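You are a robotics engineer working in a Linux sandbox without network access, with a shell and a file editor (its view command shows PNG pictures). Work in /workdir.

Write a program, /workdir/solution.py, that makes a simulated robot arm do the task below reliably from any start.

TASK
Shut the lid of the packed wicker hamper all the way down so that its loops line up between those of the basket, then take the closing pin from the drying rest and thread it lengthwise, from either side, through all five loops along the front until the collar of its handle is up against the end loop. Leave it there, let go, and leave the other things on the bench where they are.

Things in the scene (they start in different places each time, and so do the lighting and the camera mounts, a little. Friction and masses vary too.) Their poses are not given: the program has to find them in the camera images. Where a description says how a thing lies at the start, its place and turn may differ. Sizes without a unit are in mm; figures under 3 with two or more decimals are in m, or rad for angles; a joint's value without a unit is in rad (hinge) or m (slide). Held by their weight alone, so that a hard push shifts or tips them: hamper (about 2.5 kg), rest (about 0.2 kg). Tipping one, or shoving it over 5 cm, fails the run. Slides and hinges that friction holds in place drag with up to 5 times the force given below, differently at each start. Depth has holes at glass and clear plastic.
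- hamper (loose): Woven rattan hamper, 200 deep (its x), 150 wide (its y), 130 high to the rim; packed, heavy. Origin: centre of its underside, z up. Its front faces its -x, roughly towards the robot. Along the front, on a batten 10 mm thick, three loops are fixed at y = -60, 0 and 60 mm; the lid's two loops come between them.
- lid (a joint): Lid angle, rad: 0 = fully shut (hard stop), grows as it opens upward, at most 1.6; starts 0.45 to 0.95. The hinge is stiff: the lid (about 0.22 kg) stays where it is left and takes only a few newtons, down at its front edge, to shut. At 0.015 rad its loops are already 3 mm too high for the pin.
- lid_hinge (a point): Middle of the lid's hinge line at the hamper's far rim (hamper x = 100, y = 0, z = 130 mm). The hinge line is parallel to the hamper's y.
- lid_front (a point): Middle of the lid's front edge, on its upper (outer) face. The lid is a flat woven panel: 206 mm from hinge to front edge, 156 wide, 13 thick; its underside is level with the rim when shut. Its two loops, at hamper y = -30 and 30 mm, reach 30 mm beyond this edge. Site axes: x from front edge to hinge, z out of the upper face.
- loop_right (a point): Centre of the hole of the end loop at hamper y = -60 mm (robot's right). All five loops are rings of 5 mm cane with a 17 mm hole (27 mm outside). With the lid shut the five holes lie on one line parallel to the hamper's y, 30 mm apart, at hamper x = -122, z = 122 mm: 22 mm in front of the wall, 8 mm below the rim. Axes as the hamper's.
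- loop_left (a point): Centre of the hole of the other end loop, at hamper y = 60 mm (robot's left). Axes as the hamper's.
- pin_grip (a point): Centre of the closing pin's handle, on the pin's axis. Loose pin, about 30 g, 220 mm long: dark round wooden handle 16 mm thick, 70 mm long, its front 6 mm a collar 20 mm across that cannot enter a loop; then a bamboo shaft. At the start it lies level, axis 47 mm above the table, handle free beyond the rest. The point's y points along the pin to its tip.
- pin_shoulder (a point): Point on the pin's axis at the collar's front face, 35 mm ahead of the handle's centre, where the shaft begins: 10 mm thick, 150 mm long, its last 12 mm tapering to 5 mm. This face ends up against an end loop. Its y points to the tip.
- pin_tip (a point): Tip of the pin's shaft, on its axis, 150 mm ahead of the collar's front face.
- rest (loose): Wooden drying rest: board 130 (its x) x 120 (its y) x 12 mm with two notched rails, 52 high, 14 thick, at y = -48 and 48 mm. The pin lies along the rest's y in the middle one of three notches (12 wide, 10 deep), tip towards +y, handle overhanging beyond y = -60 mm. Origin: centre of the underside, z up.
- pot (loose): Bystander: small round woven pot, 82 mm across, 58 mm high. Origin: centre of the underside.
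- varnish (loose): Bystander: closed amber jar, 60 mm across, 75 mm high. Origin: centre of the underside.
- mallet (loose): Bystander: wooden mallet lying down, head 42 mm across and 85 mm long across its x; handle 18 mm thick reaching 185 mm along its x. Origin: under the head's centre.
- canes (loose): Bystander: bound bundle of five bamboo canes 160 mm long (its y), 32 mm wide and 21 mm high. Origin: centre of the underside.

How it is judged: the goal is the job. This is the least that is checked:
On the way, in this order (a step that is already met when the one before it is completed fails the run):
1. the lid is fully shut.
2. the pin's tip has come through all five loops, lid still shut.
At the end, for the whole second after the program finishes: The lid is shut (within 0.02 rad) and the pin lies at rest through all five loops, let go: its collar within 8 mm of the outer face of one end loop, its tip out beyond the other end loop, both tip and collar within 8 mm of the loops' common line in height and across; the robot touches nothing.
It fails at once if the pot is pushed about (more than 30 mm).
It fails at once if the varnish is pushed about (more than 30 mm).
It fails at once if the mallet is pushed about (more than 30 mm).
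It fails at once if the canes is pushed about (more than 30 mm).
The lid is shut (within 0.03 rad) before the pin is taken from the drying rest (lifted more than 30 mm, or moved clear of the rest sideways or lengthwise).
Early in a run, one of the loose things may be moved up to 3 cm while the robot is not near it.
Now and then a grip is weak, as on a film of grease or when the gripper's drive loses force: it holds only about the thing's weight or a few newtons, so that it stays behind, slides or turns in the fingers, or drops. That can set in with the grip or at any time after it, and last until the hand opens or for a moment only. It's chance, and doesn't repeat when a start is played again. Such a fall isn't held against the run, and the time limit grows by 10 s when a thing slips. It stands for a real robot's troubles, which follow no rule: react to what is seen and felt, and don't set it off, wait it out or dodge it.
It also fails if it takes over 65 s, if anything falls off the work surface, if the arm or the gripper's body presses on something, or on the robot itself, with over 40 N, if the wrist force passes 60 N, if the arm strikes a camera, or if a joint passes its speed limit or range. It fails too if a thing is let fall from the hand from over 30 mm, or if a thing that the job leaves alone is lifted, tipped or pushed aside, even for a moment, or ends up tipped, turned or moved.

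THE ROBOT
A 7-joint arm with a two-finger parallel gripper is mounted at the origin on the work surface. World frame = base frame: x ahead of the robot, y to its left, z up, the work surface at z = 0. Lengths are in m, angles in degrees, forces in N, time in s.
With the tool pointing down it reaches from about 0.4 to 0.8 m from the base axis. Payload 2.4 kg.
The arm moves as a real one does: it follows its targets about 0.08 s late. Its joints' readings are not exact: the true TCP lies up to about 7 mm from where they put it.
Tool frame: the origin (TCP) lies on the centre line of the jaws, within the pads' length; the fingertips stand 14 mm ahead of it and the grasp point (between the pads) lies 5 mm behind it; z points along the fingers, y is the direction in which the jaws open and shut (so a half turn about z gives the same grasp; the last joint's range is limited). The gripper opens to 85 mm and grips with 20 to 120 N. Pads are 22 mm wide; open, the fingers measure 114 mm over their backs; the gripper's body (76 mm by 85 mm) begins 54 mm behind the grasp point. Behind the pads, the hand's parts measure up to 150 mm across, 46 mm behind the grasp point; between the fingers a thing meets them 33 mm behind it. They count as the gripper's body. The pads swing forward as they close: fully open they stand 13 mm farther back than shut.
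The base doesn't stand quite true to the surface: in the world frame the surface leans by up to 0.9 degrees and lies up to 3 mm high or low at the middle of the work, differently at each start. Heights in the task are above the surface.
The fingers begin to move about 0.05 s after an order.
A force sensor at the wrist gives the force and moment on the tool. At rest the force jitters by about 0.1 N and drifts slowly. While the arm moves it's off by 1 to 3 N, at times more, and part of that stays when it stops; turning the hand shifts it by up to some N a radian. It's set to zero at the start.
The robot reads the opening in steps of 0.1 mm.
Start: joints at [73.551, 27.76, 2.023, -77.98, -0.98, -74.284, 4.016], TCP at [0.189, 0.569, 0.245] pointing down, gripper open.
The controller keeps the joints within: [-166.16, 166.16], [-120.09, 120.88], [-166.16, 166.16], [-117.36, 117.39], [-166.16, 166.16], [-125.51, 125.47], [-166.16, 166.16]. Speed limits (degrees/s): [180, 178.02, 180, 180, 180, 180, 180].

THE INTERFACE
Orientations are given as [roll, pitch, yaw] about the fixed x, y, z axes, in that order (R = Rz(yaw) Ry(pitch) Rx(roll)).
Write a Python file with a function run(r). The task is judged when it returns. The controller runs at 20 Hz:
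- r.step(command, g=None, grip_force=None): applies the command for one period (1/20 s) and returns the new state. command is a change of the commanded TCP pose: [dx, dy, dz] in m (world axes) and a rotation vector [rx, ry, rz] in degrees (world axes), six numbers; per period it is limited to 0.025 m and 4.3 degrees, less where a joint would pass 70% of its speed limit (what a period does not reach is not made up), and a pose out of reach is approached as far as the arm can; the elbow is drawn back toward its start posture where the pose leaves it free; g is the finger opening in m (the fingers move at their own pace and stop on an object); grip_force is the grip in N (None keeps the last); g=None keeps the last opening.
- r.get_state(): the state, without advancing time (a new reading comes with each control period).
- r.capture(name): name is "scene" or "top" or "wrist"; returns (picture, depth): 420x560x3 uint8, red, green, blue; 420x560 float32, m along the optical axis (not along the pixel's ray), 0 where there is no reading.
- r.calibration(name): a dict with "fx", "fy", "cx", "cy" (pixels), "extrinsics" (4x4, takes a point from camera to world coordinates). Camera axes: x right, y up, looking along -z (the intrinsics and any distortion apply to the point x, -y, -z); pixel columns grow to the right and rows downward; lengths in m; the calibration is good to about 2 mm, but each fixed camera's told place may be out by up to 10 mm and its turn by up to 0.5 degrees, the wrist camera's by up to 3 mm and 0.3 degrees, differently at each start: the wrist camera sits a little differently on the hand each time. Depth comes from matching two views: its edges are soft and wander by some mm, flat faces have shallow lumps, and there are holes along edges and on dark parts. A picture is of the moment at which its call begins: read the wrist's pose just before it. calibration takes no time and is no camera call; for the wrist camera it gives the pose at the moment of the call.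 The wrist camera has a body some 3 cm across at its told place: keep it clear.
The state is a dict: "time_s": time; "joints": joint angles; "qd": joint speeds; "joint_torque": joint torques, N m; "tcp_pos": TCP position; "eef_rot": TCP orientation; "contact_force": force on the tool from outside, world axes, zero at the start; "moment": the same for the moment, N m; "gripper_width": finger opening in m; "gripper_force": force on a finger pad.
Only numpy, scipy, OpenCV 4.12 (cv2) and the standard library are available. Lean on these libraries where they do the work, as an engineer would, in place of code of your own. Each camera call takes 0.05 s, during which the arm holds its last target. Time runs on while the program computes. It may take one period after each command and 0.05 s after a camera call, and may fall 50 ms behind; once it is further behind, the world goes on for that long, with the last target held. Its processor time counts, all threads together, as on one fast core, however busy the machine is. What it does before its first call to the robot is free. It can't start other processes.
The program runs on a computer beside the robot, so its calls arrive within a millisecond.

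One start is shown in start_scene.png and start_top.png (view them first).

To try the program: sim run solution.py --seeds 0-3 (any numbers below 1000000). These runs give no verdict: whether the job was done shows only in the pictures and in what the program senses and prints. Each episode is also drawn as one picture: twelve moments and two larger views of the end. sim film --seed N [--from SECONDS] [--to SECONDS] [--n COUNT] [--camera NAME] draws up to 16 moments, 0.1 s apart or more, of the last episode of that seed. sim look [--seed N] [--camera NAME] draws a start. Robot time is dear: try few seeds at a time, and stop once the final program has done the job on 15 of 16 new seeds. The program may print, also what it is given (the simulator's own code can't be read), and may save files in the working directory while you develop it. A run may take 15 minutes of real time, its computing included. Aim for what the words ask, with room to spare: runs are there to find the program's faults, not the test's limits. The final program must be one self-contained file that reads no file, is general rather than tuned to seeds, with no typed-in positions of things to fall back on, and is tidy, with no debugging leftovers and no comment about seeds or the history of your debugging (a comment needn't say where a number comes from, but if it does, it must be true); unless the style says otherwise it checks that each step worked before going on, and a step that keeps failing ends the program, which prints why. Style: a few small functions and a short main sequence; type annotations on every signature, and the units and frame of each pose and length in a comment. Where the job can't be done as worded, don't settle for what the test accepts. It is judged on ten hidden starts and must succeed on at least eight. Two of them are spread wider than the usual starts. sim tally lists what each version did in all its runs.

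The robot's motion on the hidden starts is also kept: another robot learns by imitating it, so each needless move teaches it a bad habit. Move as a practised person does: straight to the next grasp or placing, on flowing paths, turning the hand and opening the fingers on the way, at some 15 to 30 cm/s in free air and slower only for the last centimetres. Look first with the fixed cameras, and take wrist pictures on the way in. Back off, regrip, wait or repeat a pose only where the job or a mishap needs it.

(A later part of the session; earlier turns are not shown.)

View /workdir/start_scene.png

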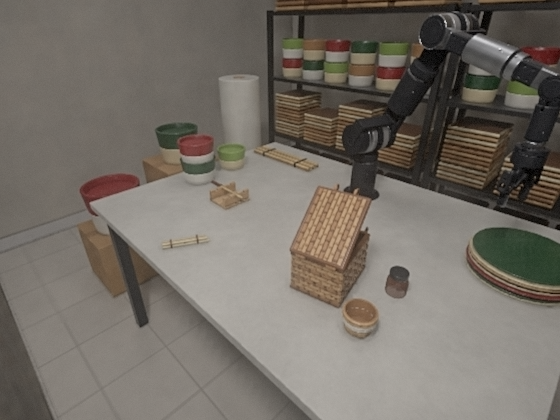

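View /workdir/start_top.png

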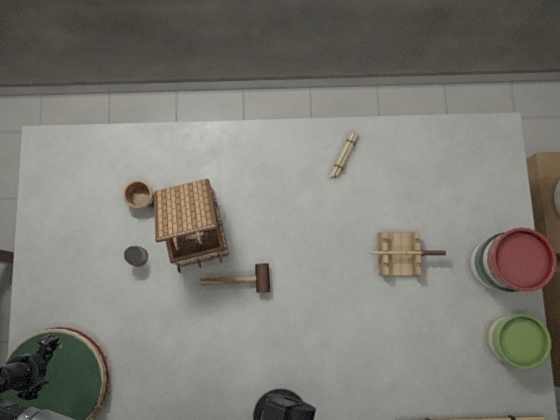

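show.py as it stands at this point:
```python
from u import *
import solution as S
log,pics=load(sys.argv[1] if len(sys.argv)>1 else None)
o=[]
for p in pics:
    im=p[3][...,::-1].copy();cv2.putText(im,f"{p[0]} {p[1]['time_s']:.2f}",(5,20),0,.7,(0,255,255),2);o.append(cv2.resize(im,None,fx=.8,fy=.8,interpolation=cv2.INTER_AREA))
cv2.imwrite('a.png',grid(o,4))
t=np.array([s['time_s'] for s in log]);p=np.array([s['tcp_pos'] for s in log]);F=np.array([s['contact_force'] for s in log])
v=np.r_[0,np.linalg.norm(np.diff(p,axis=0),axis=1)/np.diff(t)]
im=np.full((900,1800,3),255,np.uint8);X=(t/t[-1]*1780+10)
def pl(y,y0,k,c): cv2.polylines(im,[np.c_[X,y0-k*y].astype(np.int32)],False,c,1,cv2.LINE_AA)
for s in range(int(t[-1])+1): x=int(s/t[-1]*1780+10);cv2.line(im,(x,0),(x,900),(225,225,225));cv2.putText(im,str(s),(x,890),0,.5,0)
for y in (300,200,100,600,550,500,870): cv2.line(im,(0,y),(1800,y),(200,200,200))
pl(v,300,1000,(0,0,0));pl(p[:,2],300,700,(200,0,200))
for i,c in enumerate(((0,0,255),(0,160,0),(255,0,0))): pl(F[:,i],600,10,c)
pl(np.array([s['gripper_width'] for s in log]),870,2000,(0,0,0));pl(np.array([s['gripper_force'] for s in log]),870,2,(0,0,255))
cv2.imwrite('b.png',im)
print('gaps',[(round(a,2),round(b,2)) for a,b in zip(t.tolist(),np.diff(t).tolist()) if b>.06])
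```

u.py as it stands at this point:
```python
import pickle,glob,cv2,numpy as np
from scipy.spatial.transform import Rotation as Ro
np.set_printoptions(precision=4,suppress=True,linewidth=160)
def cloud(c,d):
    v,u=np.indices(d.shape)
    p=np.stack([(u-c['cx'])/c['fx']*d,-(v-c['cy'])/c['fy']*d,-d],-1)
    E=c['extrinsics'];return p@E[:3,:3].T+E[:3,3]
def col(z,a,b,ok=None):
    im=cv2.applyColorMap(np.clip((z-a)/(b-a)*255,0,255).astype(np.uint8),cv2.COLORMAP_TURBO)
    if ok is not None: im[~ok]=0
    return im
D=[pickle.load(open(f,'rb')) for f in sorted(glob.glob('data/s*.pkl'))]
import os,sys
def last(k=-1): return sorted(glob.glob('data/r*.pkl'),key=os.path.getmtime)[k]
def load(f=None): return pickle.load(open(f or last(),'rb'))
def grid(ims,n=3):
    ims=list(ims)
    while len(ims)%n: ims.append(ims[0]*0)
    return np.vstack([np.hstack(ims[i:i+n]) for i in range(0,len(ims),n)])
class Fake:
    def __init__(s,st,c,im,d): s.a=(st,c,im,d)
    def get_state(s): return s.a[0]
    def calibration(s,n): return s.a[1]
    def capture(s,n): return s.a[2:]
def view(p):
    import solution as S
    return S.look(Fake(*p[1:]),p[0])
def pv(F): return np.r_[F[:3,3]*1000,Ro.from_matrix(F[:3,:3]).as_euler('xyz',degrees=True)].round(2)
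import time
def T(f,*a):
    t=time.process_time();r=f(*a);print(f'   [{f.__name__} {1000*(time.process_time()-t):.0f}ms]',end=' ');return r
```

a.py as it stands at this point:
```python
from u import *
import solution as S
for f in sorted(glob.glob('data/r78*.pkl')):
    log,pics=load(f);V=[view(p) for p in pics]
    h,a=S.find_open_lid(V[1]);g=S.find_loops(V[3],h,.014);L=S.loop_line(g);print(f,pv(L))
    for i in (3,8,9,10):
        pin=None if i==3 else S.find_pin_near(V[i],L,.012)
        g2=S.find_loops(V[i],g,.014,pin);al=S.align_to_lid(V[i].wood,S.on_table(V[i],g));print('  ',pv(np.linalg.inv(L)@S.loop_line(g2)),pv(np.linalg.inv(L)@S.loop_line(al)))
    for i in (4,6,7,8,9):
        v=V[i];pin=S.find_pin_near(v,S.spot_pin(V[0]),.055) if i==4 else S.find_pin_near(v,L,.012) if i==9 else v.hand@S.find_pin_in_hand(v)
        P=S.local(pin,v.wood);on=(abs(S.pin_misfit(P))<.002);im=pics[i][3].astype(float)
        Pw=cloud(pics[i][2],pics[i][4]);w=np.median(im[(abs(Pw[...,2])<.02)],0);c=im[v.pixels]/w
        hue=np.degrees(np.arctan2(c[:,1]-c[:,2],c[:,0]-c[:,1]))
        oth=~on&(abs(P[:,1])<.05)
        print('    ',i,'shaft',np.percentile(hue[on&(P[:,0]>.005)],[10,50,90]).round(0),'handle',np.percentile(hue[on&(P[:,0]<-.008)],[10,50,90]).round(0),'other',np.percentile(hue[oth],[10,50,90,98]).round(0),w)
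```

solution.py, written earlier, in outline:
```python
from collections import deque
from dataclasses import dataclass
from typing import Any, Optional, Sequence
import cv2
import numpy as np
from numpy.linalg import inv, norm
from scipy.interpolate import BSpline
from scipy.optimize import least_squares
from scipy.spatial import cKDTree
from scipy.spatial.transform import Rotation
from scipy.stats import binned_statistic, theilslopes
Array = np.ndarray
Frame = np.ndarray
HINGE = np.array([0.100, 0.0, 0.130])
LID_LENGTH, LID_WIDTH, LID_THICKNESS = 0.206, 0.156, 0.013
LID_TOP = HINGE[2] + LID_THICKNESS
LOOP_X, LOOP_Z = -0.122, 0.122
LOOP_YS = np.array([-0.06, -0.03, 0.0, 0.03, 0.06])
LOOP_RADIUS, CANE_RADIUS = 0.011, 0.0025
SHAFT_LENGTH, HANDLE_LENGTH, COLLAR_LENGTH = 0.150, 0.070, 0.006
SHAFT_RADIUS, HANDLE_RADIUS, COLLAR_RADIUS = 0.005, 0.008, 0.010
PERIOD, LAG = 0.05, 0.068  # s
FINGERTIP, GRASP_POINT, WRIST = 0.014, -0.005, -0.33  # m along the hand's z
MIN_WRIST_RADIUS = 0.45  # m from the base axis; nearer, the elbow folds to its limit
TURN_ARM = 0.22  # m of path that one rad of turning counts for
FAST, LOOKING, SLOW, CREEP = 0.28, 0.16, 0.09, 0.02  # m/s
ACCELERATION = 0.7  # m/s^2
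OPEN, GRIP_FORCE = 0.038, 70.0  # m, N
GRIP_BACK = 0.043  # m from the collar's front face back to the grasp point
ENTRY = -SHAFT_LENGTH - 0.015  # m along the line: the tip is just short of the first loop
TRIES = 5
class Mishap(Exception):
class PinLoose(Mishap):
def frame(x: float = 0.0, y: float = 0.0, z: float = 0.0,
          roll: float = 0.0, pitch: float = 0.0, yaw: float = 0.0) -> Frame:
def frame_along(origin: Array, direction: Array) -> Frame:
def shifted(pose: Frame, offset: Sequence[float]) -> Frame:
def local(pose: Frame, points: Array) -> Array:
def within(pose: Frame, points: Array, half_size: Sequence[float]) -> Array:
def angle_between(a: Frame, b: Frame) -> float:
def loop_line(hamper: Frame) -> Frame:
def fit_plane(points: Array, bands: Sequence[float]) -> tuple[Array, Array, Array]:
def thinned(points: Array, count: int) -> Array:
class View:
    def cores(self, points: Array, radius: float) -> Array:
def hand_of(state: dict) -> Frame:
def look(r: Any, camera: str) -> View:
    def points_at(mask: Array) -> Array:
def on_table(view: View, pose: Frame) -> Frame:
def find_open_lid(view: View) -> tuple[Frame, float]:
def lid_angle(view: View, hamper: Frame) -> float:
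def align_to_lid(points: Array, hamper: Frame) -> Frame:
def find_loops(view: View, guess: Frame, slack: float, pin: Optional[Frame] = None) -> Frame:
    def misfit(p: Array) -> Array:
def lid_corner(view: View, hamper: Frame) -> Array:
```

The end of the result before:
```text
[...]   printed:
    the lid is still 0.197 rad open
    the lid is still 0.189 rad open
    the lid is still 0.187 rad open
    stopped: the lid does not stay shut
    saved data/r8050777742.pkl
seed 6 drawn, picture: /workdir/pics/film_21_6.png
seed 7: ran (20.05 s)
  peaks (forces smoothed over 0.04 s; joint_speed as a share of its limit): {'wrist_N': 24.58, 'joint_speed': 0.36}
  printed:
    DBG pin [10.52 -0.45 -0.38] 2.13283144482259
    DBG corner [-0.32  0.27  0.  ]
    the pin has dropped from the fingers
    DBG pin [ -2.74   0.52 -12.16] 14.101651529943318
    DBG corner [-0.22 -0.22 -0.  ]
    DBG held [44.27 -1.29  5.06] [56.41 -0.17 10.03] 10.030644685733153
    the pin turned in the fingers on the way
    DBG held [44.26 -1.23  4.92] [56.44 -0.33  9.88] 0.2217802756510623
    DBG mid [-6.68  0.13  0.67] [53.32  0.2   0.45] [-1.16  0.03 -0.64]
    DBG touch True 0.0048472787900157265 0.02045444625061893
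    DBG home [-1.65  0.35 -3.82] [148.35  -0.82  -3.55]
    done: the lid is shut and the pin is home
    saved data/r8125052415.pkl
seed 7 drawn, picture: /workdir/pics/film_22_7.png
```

```bash
cd /workdir; python3 show.py data/r8125052415.pkl; cp a.png c.png;  python3 show.py data/r8004559147.pkl; cp a.png d.png; python3 show.py data/r8050777742.pkl
```

View /workdir/a.png

View /workdir/b.png

View /workdir/c.png

View /workdir/d.png

```text
gaps [(2.35, 0.1), (4.3, 0.1), (5.0, 0.1), (6.9, 0.1), (8.05, 0.1), (8.4, 0.1), (10.8, 0.1), (12.05, 0.1), (13.25, 0.1), (13.6, 0.1), (14.3, 0.1), (14.95, 0.1), (17.1, 0.1)]
gaps [(2.2, 0.1), (3.95, 0.1), (4.65, 0.1), (6.45, 0.1), (7.6, 0.1), (7.95, 0.1), (9.3, 0.1), (10.3, 0.1), (12.5, 0.1), (14.2, 0.1), (15.65, 0.1), (16.5, 0.1), (17.65, 0.15)]
gaps [(2.2, 0.1), (5.3, 0.1), (6.0, 0.1), (8.55, 0.1), (9.25, 0.1), (11.8, 0.1), (12.5, 0.1)]
```

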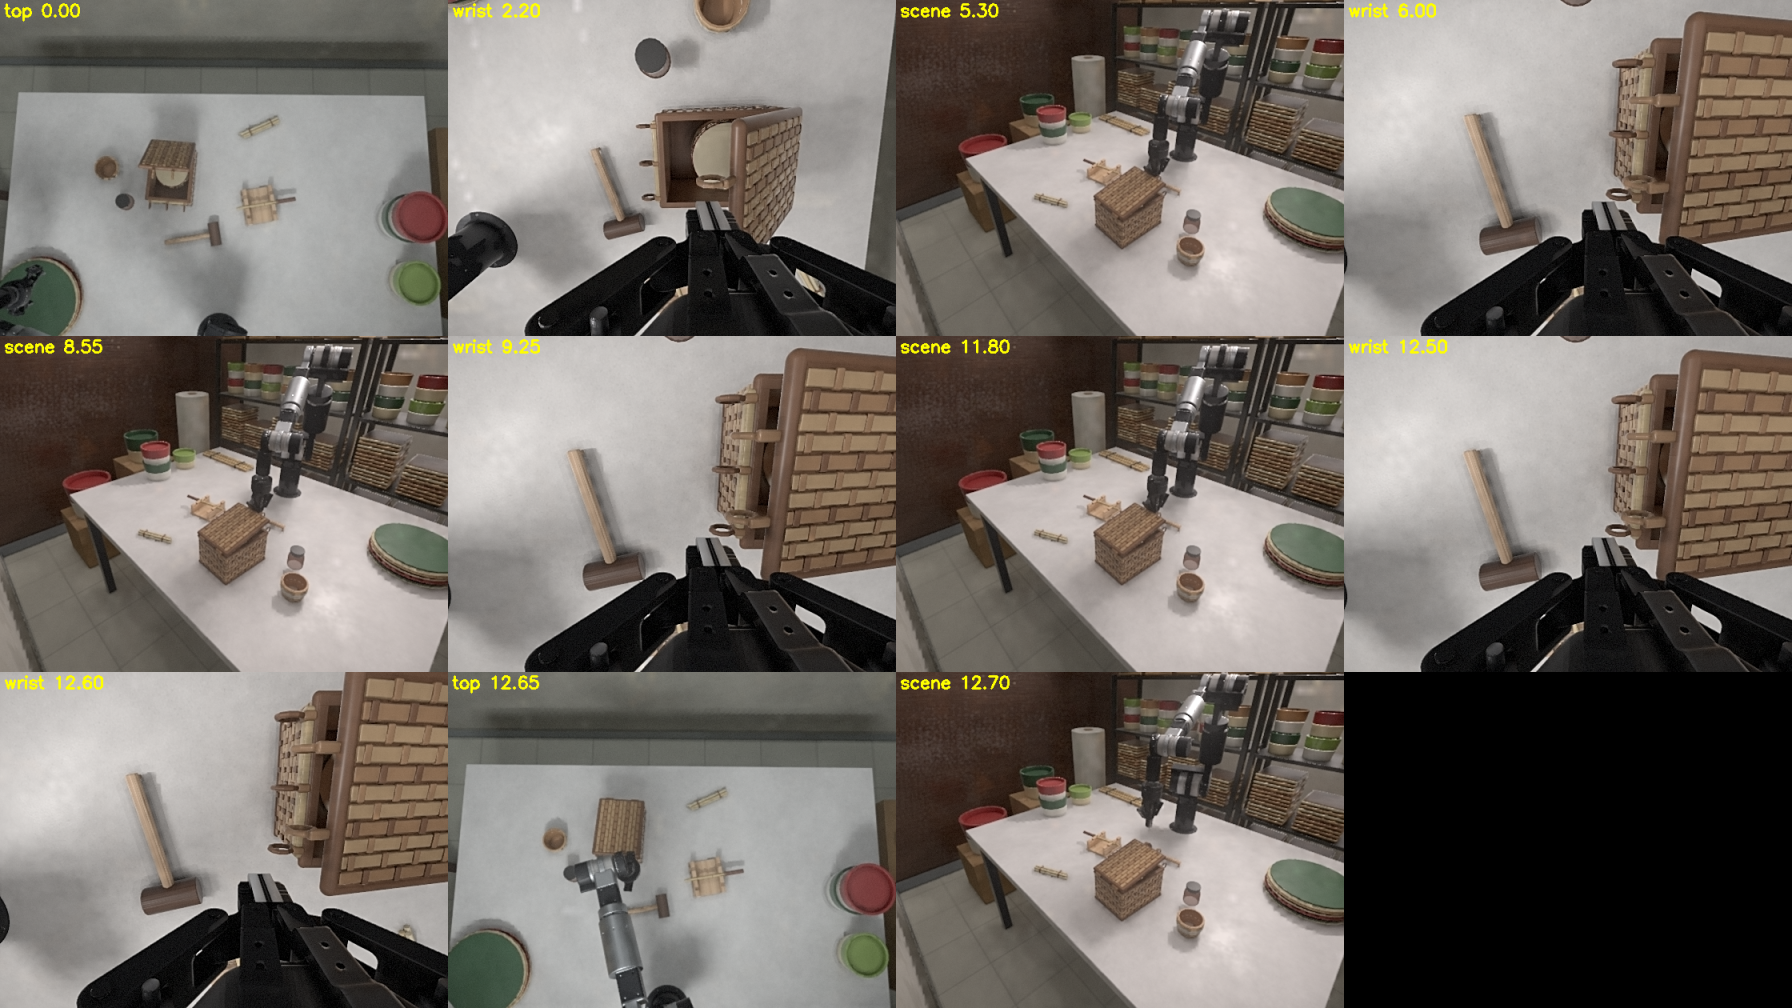

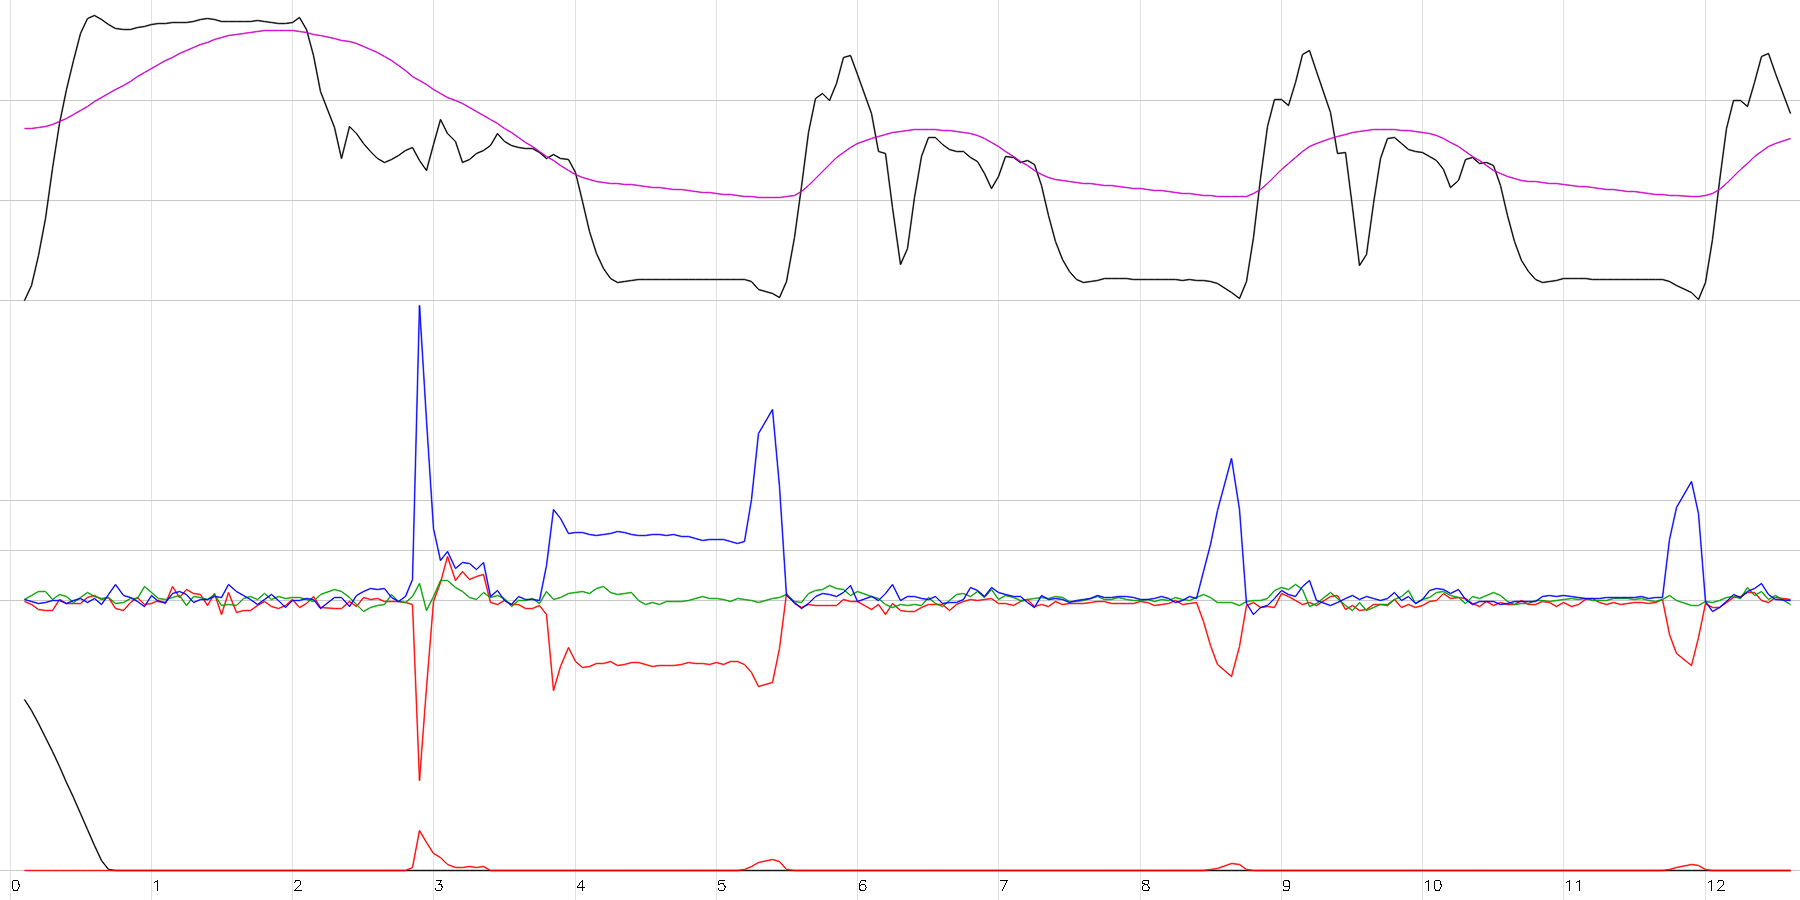

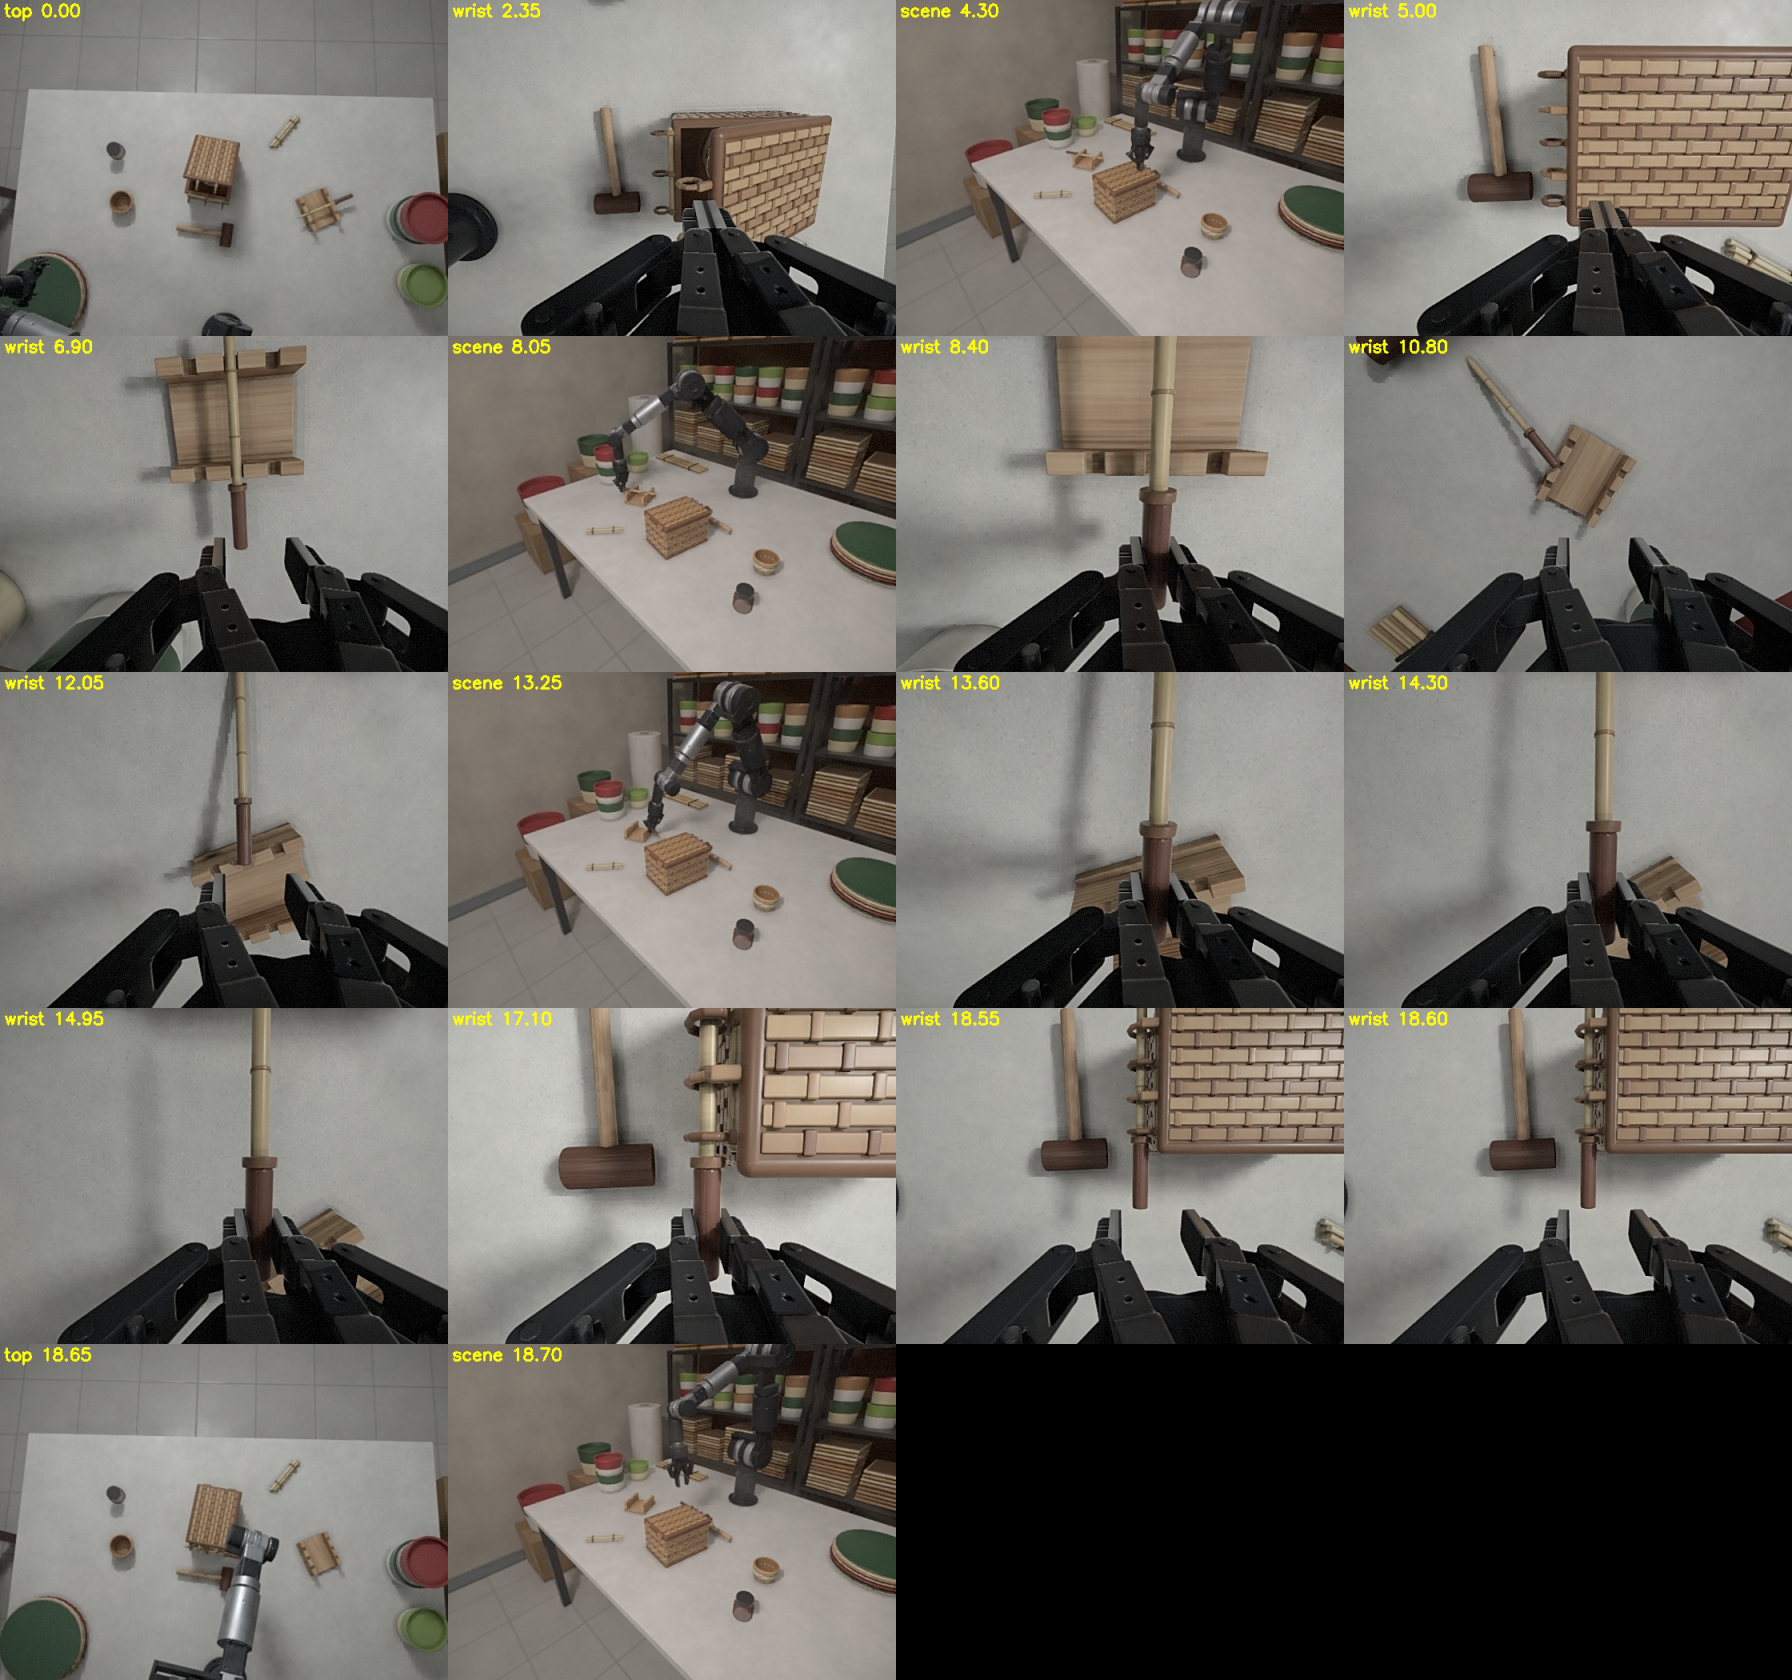

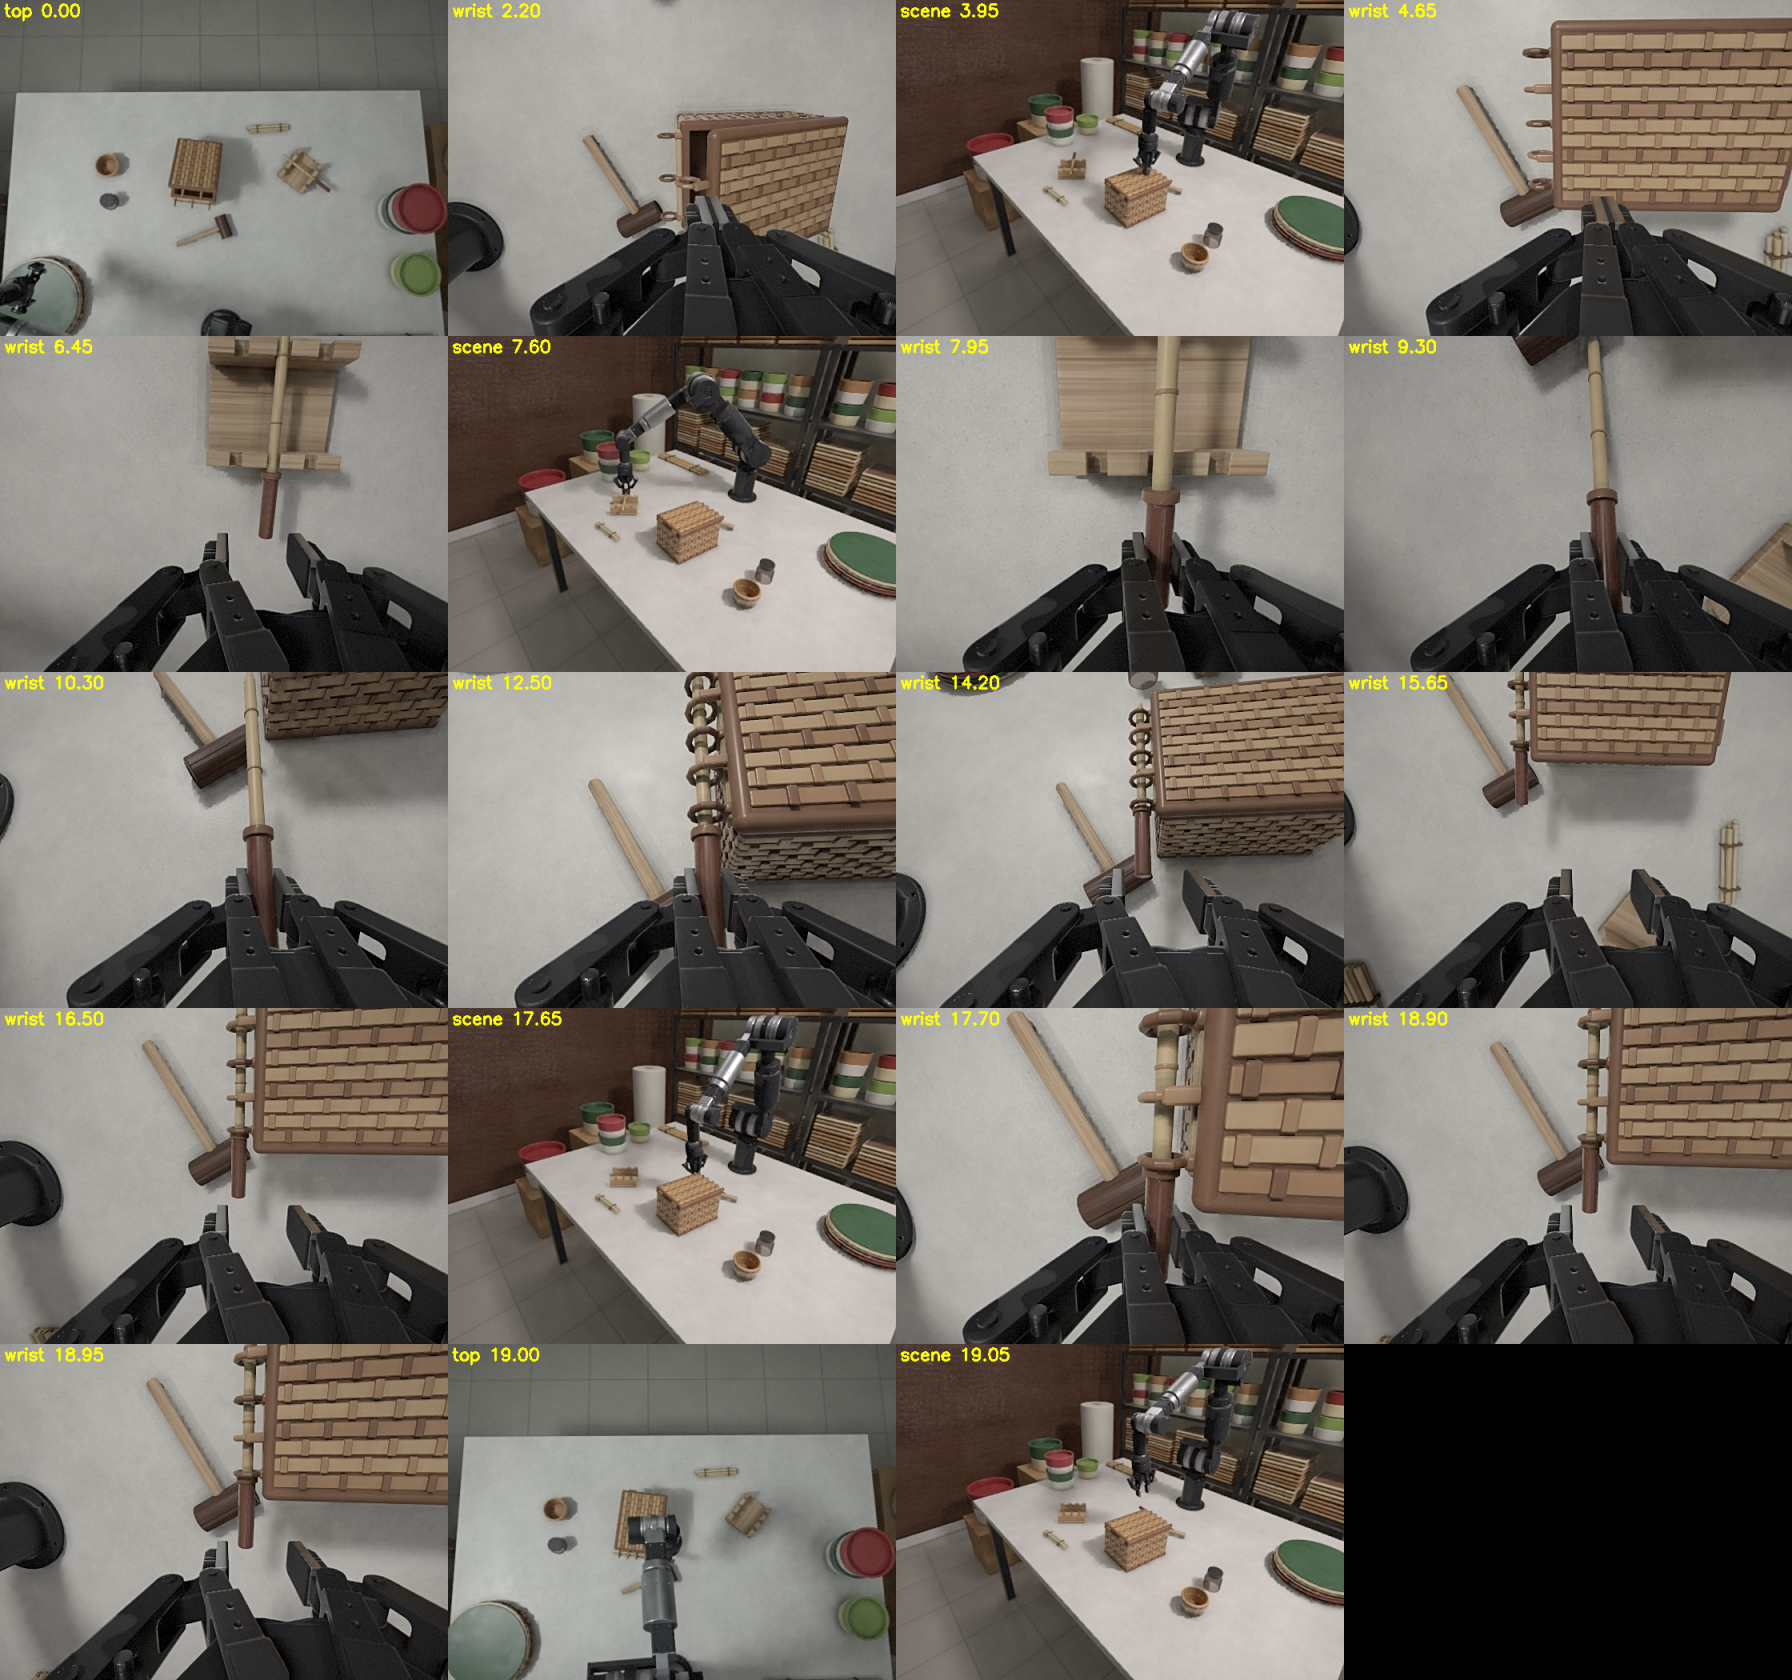

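```bash
cd /workdir; cat > a.py <<'E'
from u import *
import solution as S
log,pics=load('data/r8050777742.pkl');V=[view(p) for p in pics]
for i in (0,1,3,5): h,a=S.find_open_lid(V[i]);print(pv(h),a)
h,a=S.find_open_lid(V[1]);lid=h@S.frame(*S.HINGE,pitch=a)@S.frame(-S.LID_LENGTH,0,S.LID_THICKNESS)
for s in log:
    if 2.4<s['time_s']<3.45: print(round(s['time_s'],2),(1000*S.local(lid,(S.hand_of(s)@S.frame(z=.014))[:3,3])).round(1),s['contact_force'].round(1))
P=S.local(lid,V[1].wood);P=P[(abs(P[:,2])<.006)&(abs(P[:,0])<.25)];print(np.percentile(P[:,0],[.1,1,3]))
Q=S.local(V[1].hand,V[1].surface);Q=Q[(abs(Q[:,0])<.03)&(Q[:,2]<.02)&(abs(Q[:,1])<.09)]
for z in range(14,-50,-6): q=Q[abs(Q[:,2]*1000-z)<3];print(z,(q[:,1].min()*1000).round(),(q[:,1].max()*1000).round()) if len(q) else 0
log,pics=load('data/r8125052415.pkl')
for s in log:
    if 13.2<s['time_s']<14.4: print(round(s['time_s'],2),s['tcp_pos'],s['eef_rot'].round(1),s['contact_force'].round(1),round(s['gripper_force']))
E
OMP_NUM_THREADS=1 python3 a.py
```

```text
[571.56 162.64   0.     0.     0.    -5.89] 0.922978271961071
[570.23 178.58   1.98   0.09   1.1   -2.82] 0.945724278975022
[621.96 173.11   1.15   0.04   1.06  -3.25] 0.2140680047041943
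[621.83 173.04   1.18   0.04   1.05  -3.26] 0.20756306252727583
2.45 [-42.    3.9  19.3] [-0.6 -0.4  0.5]
2.5 [-35.4   0.6  22.1] [ 0.3 -1.2  0.9]
2.55 [-28.6  -1.3  24.6] [ 0.1 -0.8  1.1]
2.6 [-21.6  -1.7  26.2] [ 0.1 -0.5  1. ]
2.65 [-14.7  -1.2  26.5] [-0.2 -0.4  1.2]
2.7 [-7.7 -0.5 25.6] [-0.1  0.6  0.3]
2.75 [-0.8  0.  23.4] [-0.2 -0.1 -0.1]
2.8 [ 5.9  0.2 20.2] [-0.2 -0.3  0.3]
2.85 [12.2  0.  15.9] [-0.4  0.3  2. ]
2.9 [14.8 -0.5  9.4] [-18.    1.6  29.5]
2.95 [18.6 -0.2  4.1] [-8.7 -1.  18. ]
3.0 [22.6  0.4 -2.5] [-0.2  0.4  7.2]
3.05 [ 24.4   0.4 -11.3] [1.8 1.9 4. ]
3.1 [ 25.1   0.4 -19.6] [4.4 2.  4.8]
3.15 [ 25.1   0.2 -27.5] [2.  1.3 3.2]
3.2 [ 25.8   0.1 -34.3] [2.8 0.8 3.7]
3.25 [ 26.9   0.1 -41.2] [2.1 0.3 3.7]
3.3 [ 28.4   0.1 -48.4] [2.4 0.1 3.1]
3.35 [ 30.3   0.1 -55.6] [2.5 0.7 3.7]
3.4 [ 32.4   0.1 -63.1] [-0.2  0.2  0.3]
[-0.0157 -0.0048 -0.0038]
8 0.0 2.0
2 -10.0 12.0
-4 -12.0 12.0
-10 -11.0 12.0
-16 -12.0 12.0
-22 -6.0 6.0
-28 -15.0 6.0
-34 -29.0 24.0
-40 -35.0 34.0
-46 -40.0 40.0
13.25 [ 0.4297 -0.2651  0.0435] [179.9  14.2  94.6] [0.2 0.5 0.7] 68
13.35 [ 0.4295 -0.265   0.0433] [180.   14.2  94.6] [0.  0.1 0.1] 68
13.4 [ 0.4291 -0.2644  0.0436] [-179.9   14.2   94.7] [ 0.  -0.2 -1.3] 68
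13.45 [ 0.4276 -0.2635  0.0455] [-179.7   14.    94.8] [-0.   0.3 -1.8] 68
13.5 [ 0.427  -0.2629  0.0504] [-179.5   14.    94.9] [-0.7  0.5 -2.2] 68
13.55 [ 0.4278 -0.2627  0.0581] [-179.6   14.    94.9] [-0.6 -0.2 -1.8] 68
13.6 [ 0.4291 -0.2628  0.0672] [-179.8   14.1   94.9] [ 0.5  0.1 -1.8] 68
13.7 [ 0.4317 -0.2632  0.0841] [179.8  14.2  94.8] [ 0.8 -0.4 -1. ] 68
13.75 [ 0.4308 -0.263   0.0904] [179.9  14.1  94.8] [ 0.  -0.2 -1.1] 68
13.8 [ 0.4298 -0.2625  0.0972] [-180.    13.9   94.7] [0.4 0.3 0. ] 68
13.85 [ 0.4287 -0.2615  0.1029] [-180.    13.4   94.2] [ 0.3  0.4 -0.6] 68
13.9 [ 0.4265 -0.2594  0.1073] [180.   12.4  93.3] [-0.1  0.3 -0.8] 68
13.95 [ 0.4235 -0.2565  0.1106] [180.   10.9  92. ] [-0.3  0.4 -0.7] 68
14.0 [ 0.4196 -0.2531  0.1129] [179.9   9.1  90.4] [ 0.   0.1 -0.7] 68
14.05 [ 0.4149 -0.2494  0.1142] [179.9   7.   88.4] [-0.5 -0.6 -0.4] 68
14.1 [ 0.4101 -0.2454  0.115 ] [179.9   4.9  86.3] [-0.5 -0.4 -0.1] 68
14.15 [ 0.4061 -0.2407  0.1157] [179.9   3.1  84.6] [-0.8 -0.6  0.2] 68
14.2 [ 0.4037 -0.2354  0.1164] [179.8   1.8  83.3] [-1.  -0.7  0.4] 21
14.25 [ 0.4021 -0.2294  0.1168] [179.8   0.8  82.5] [-0.8 -0.7 -0.1] 5
14.3 [ 0.401  -0.2233  0.1167] [179.9   0.2  81.9] [-0.9 -0.9 -0.6] 68
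```

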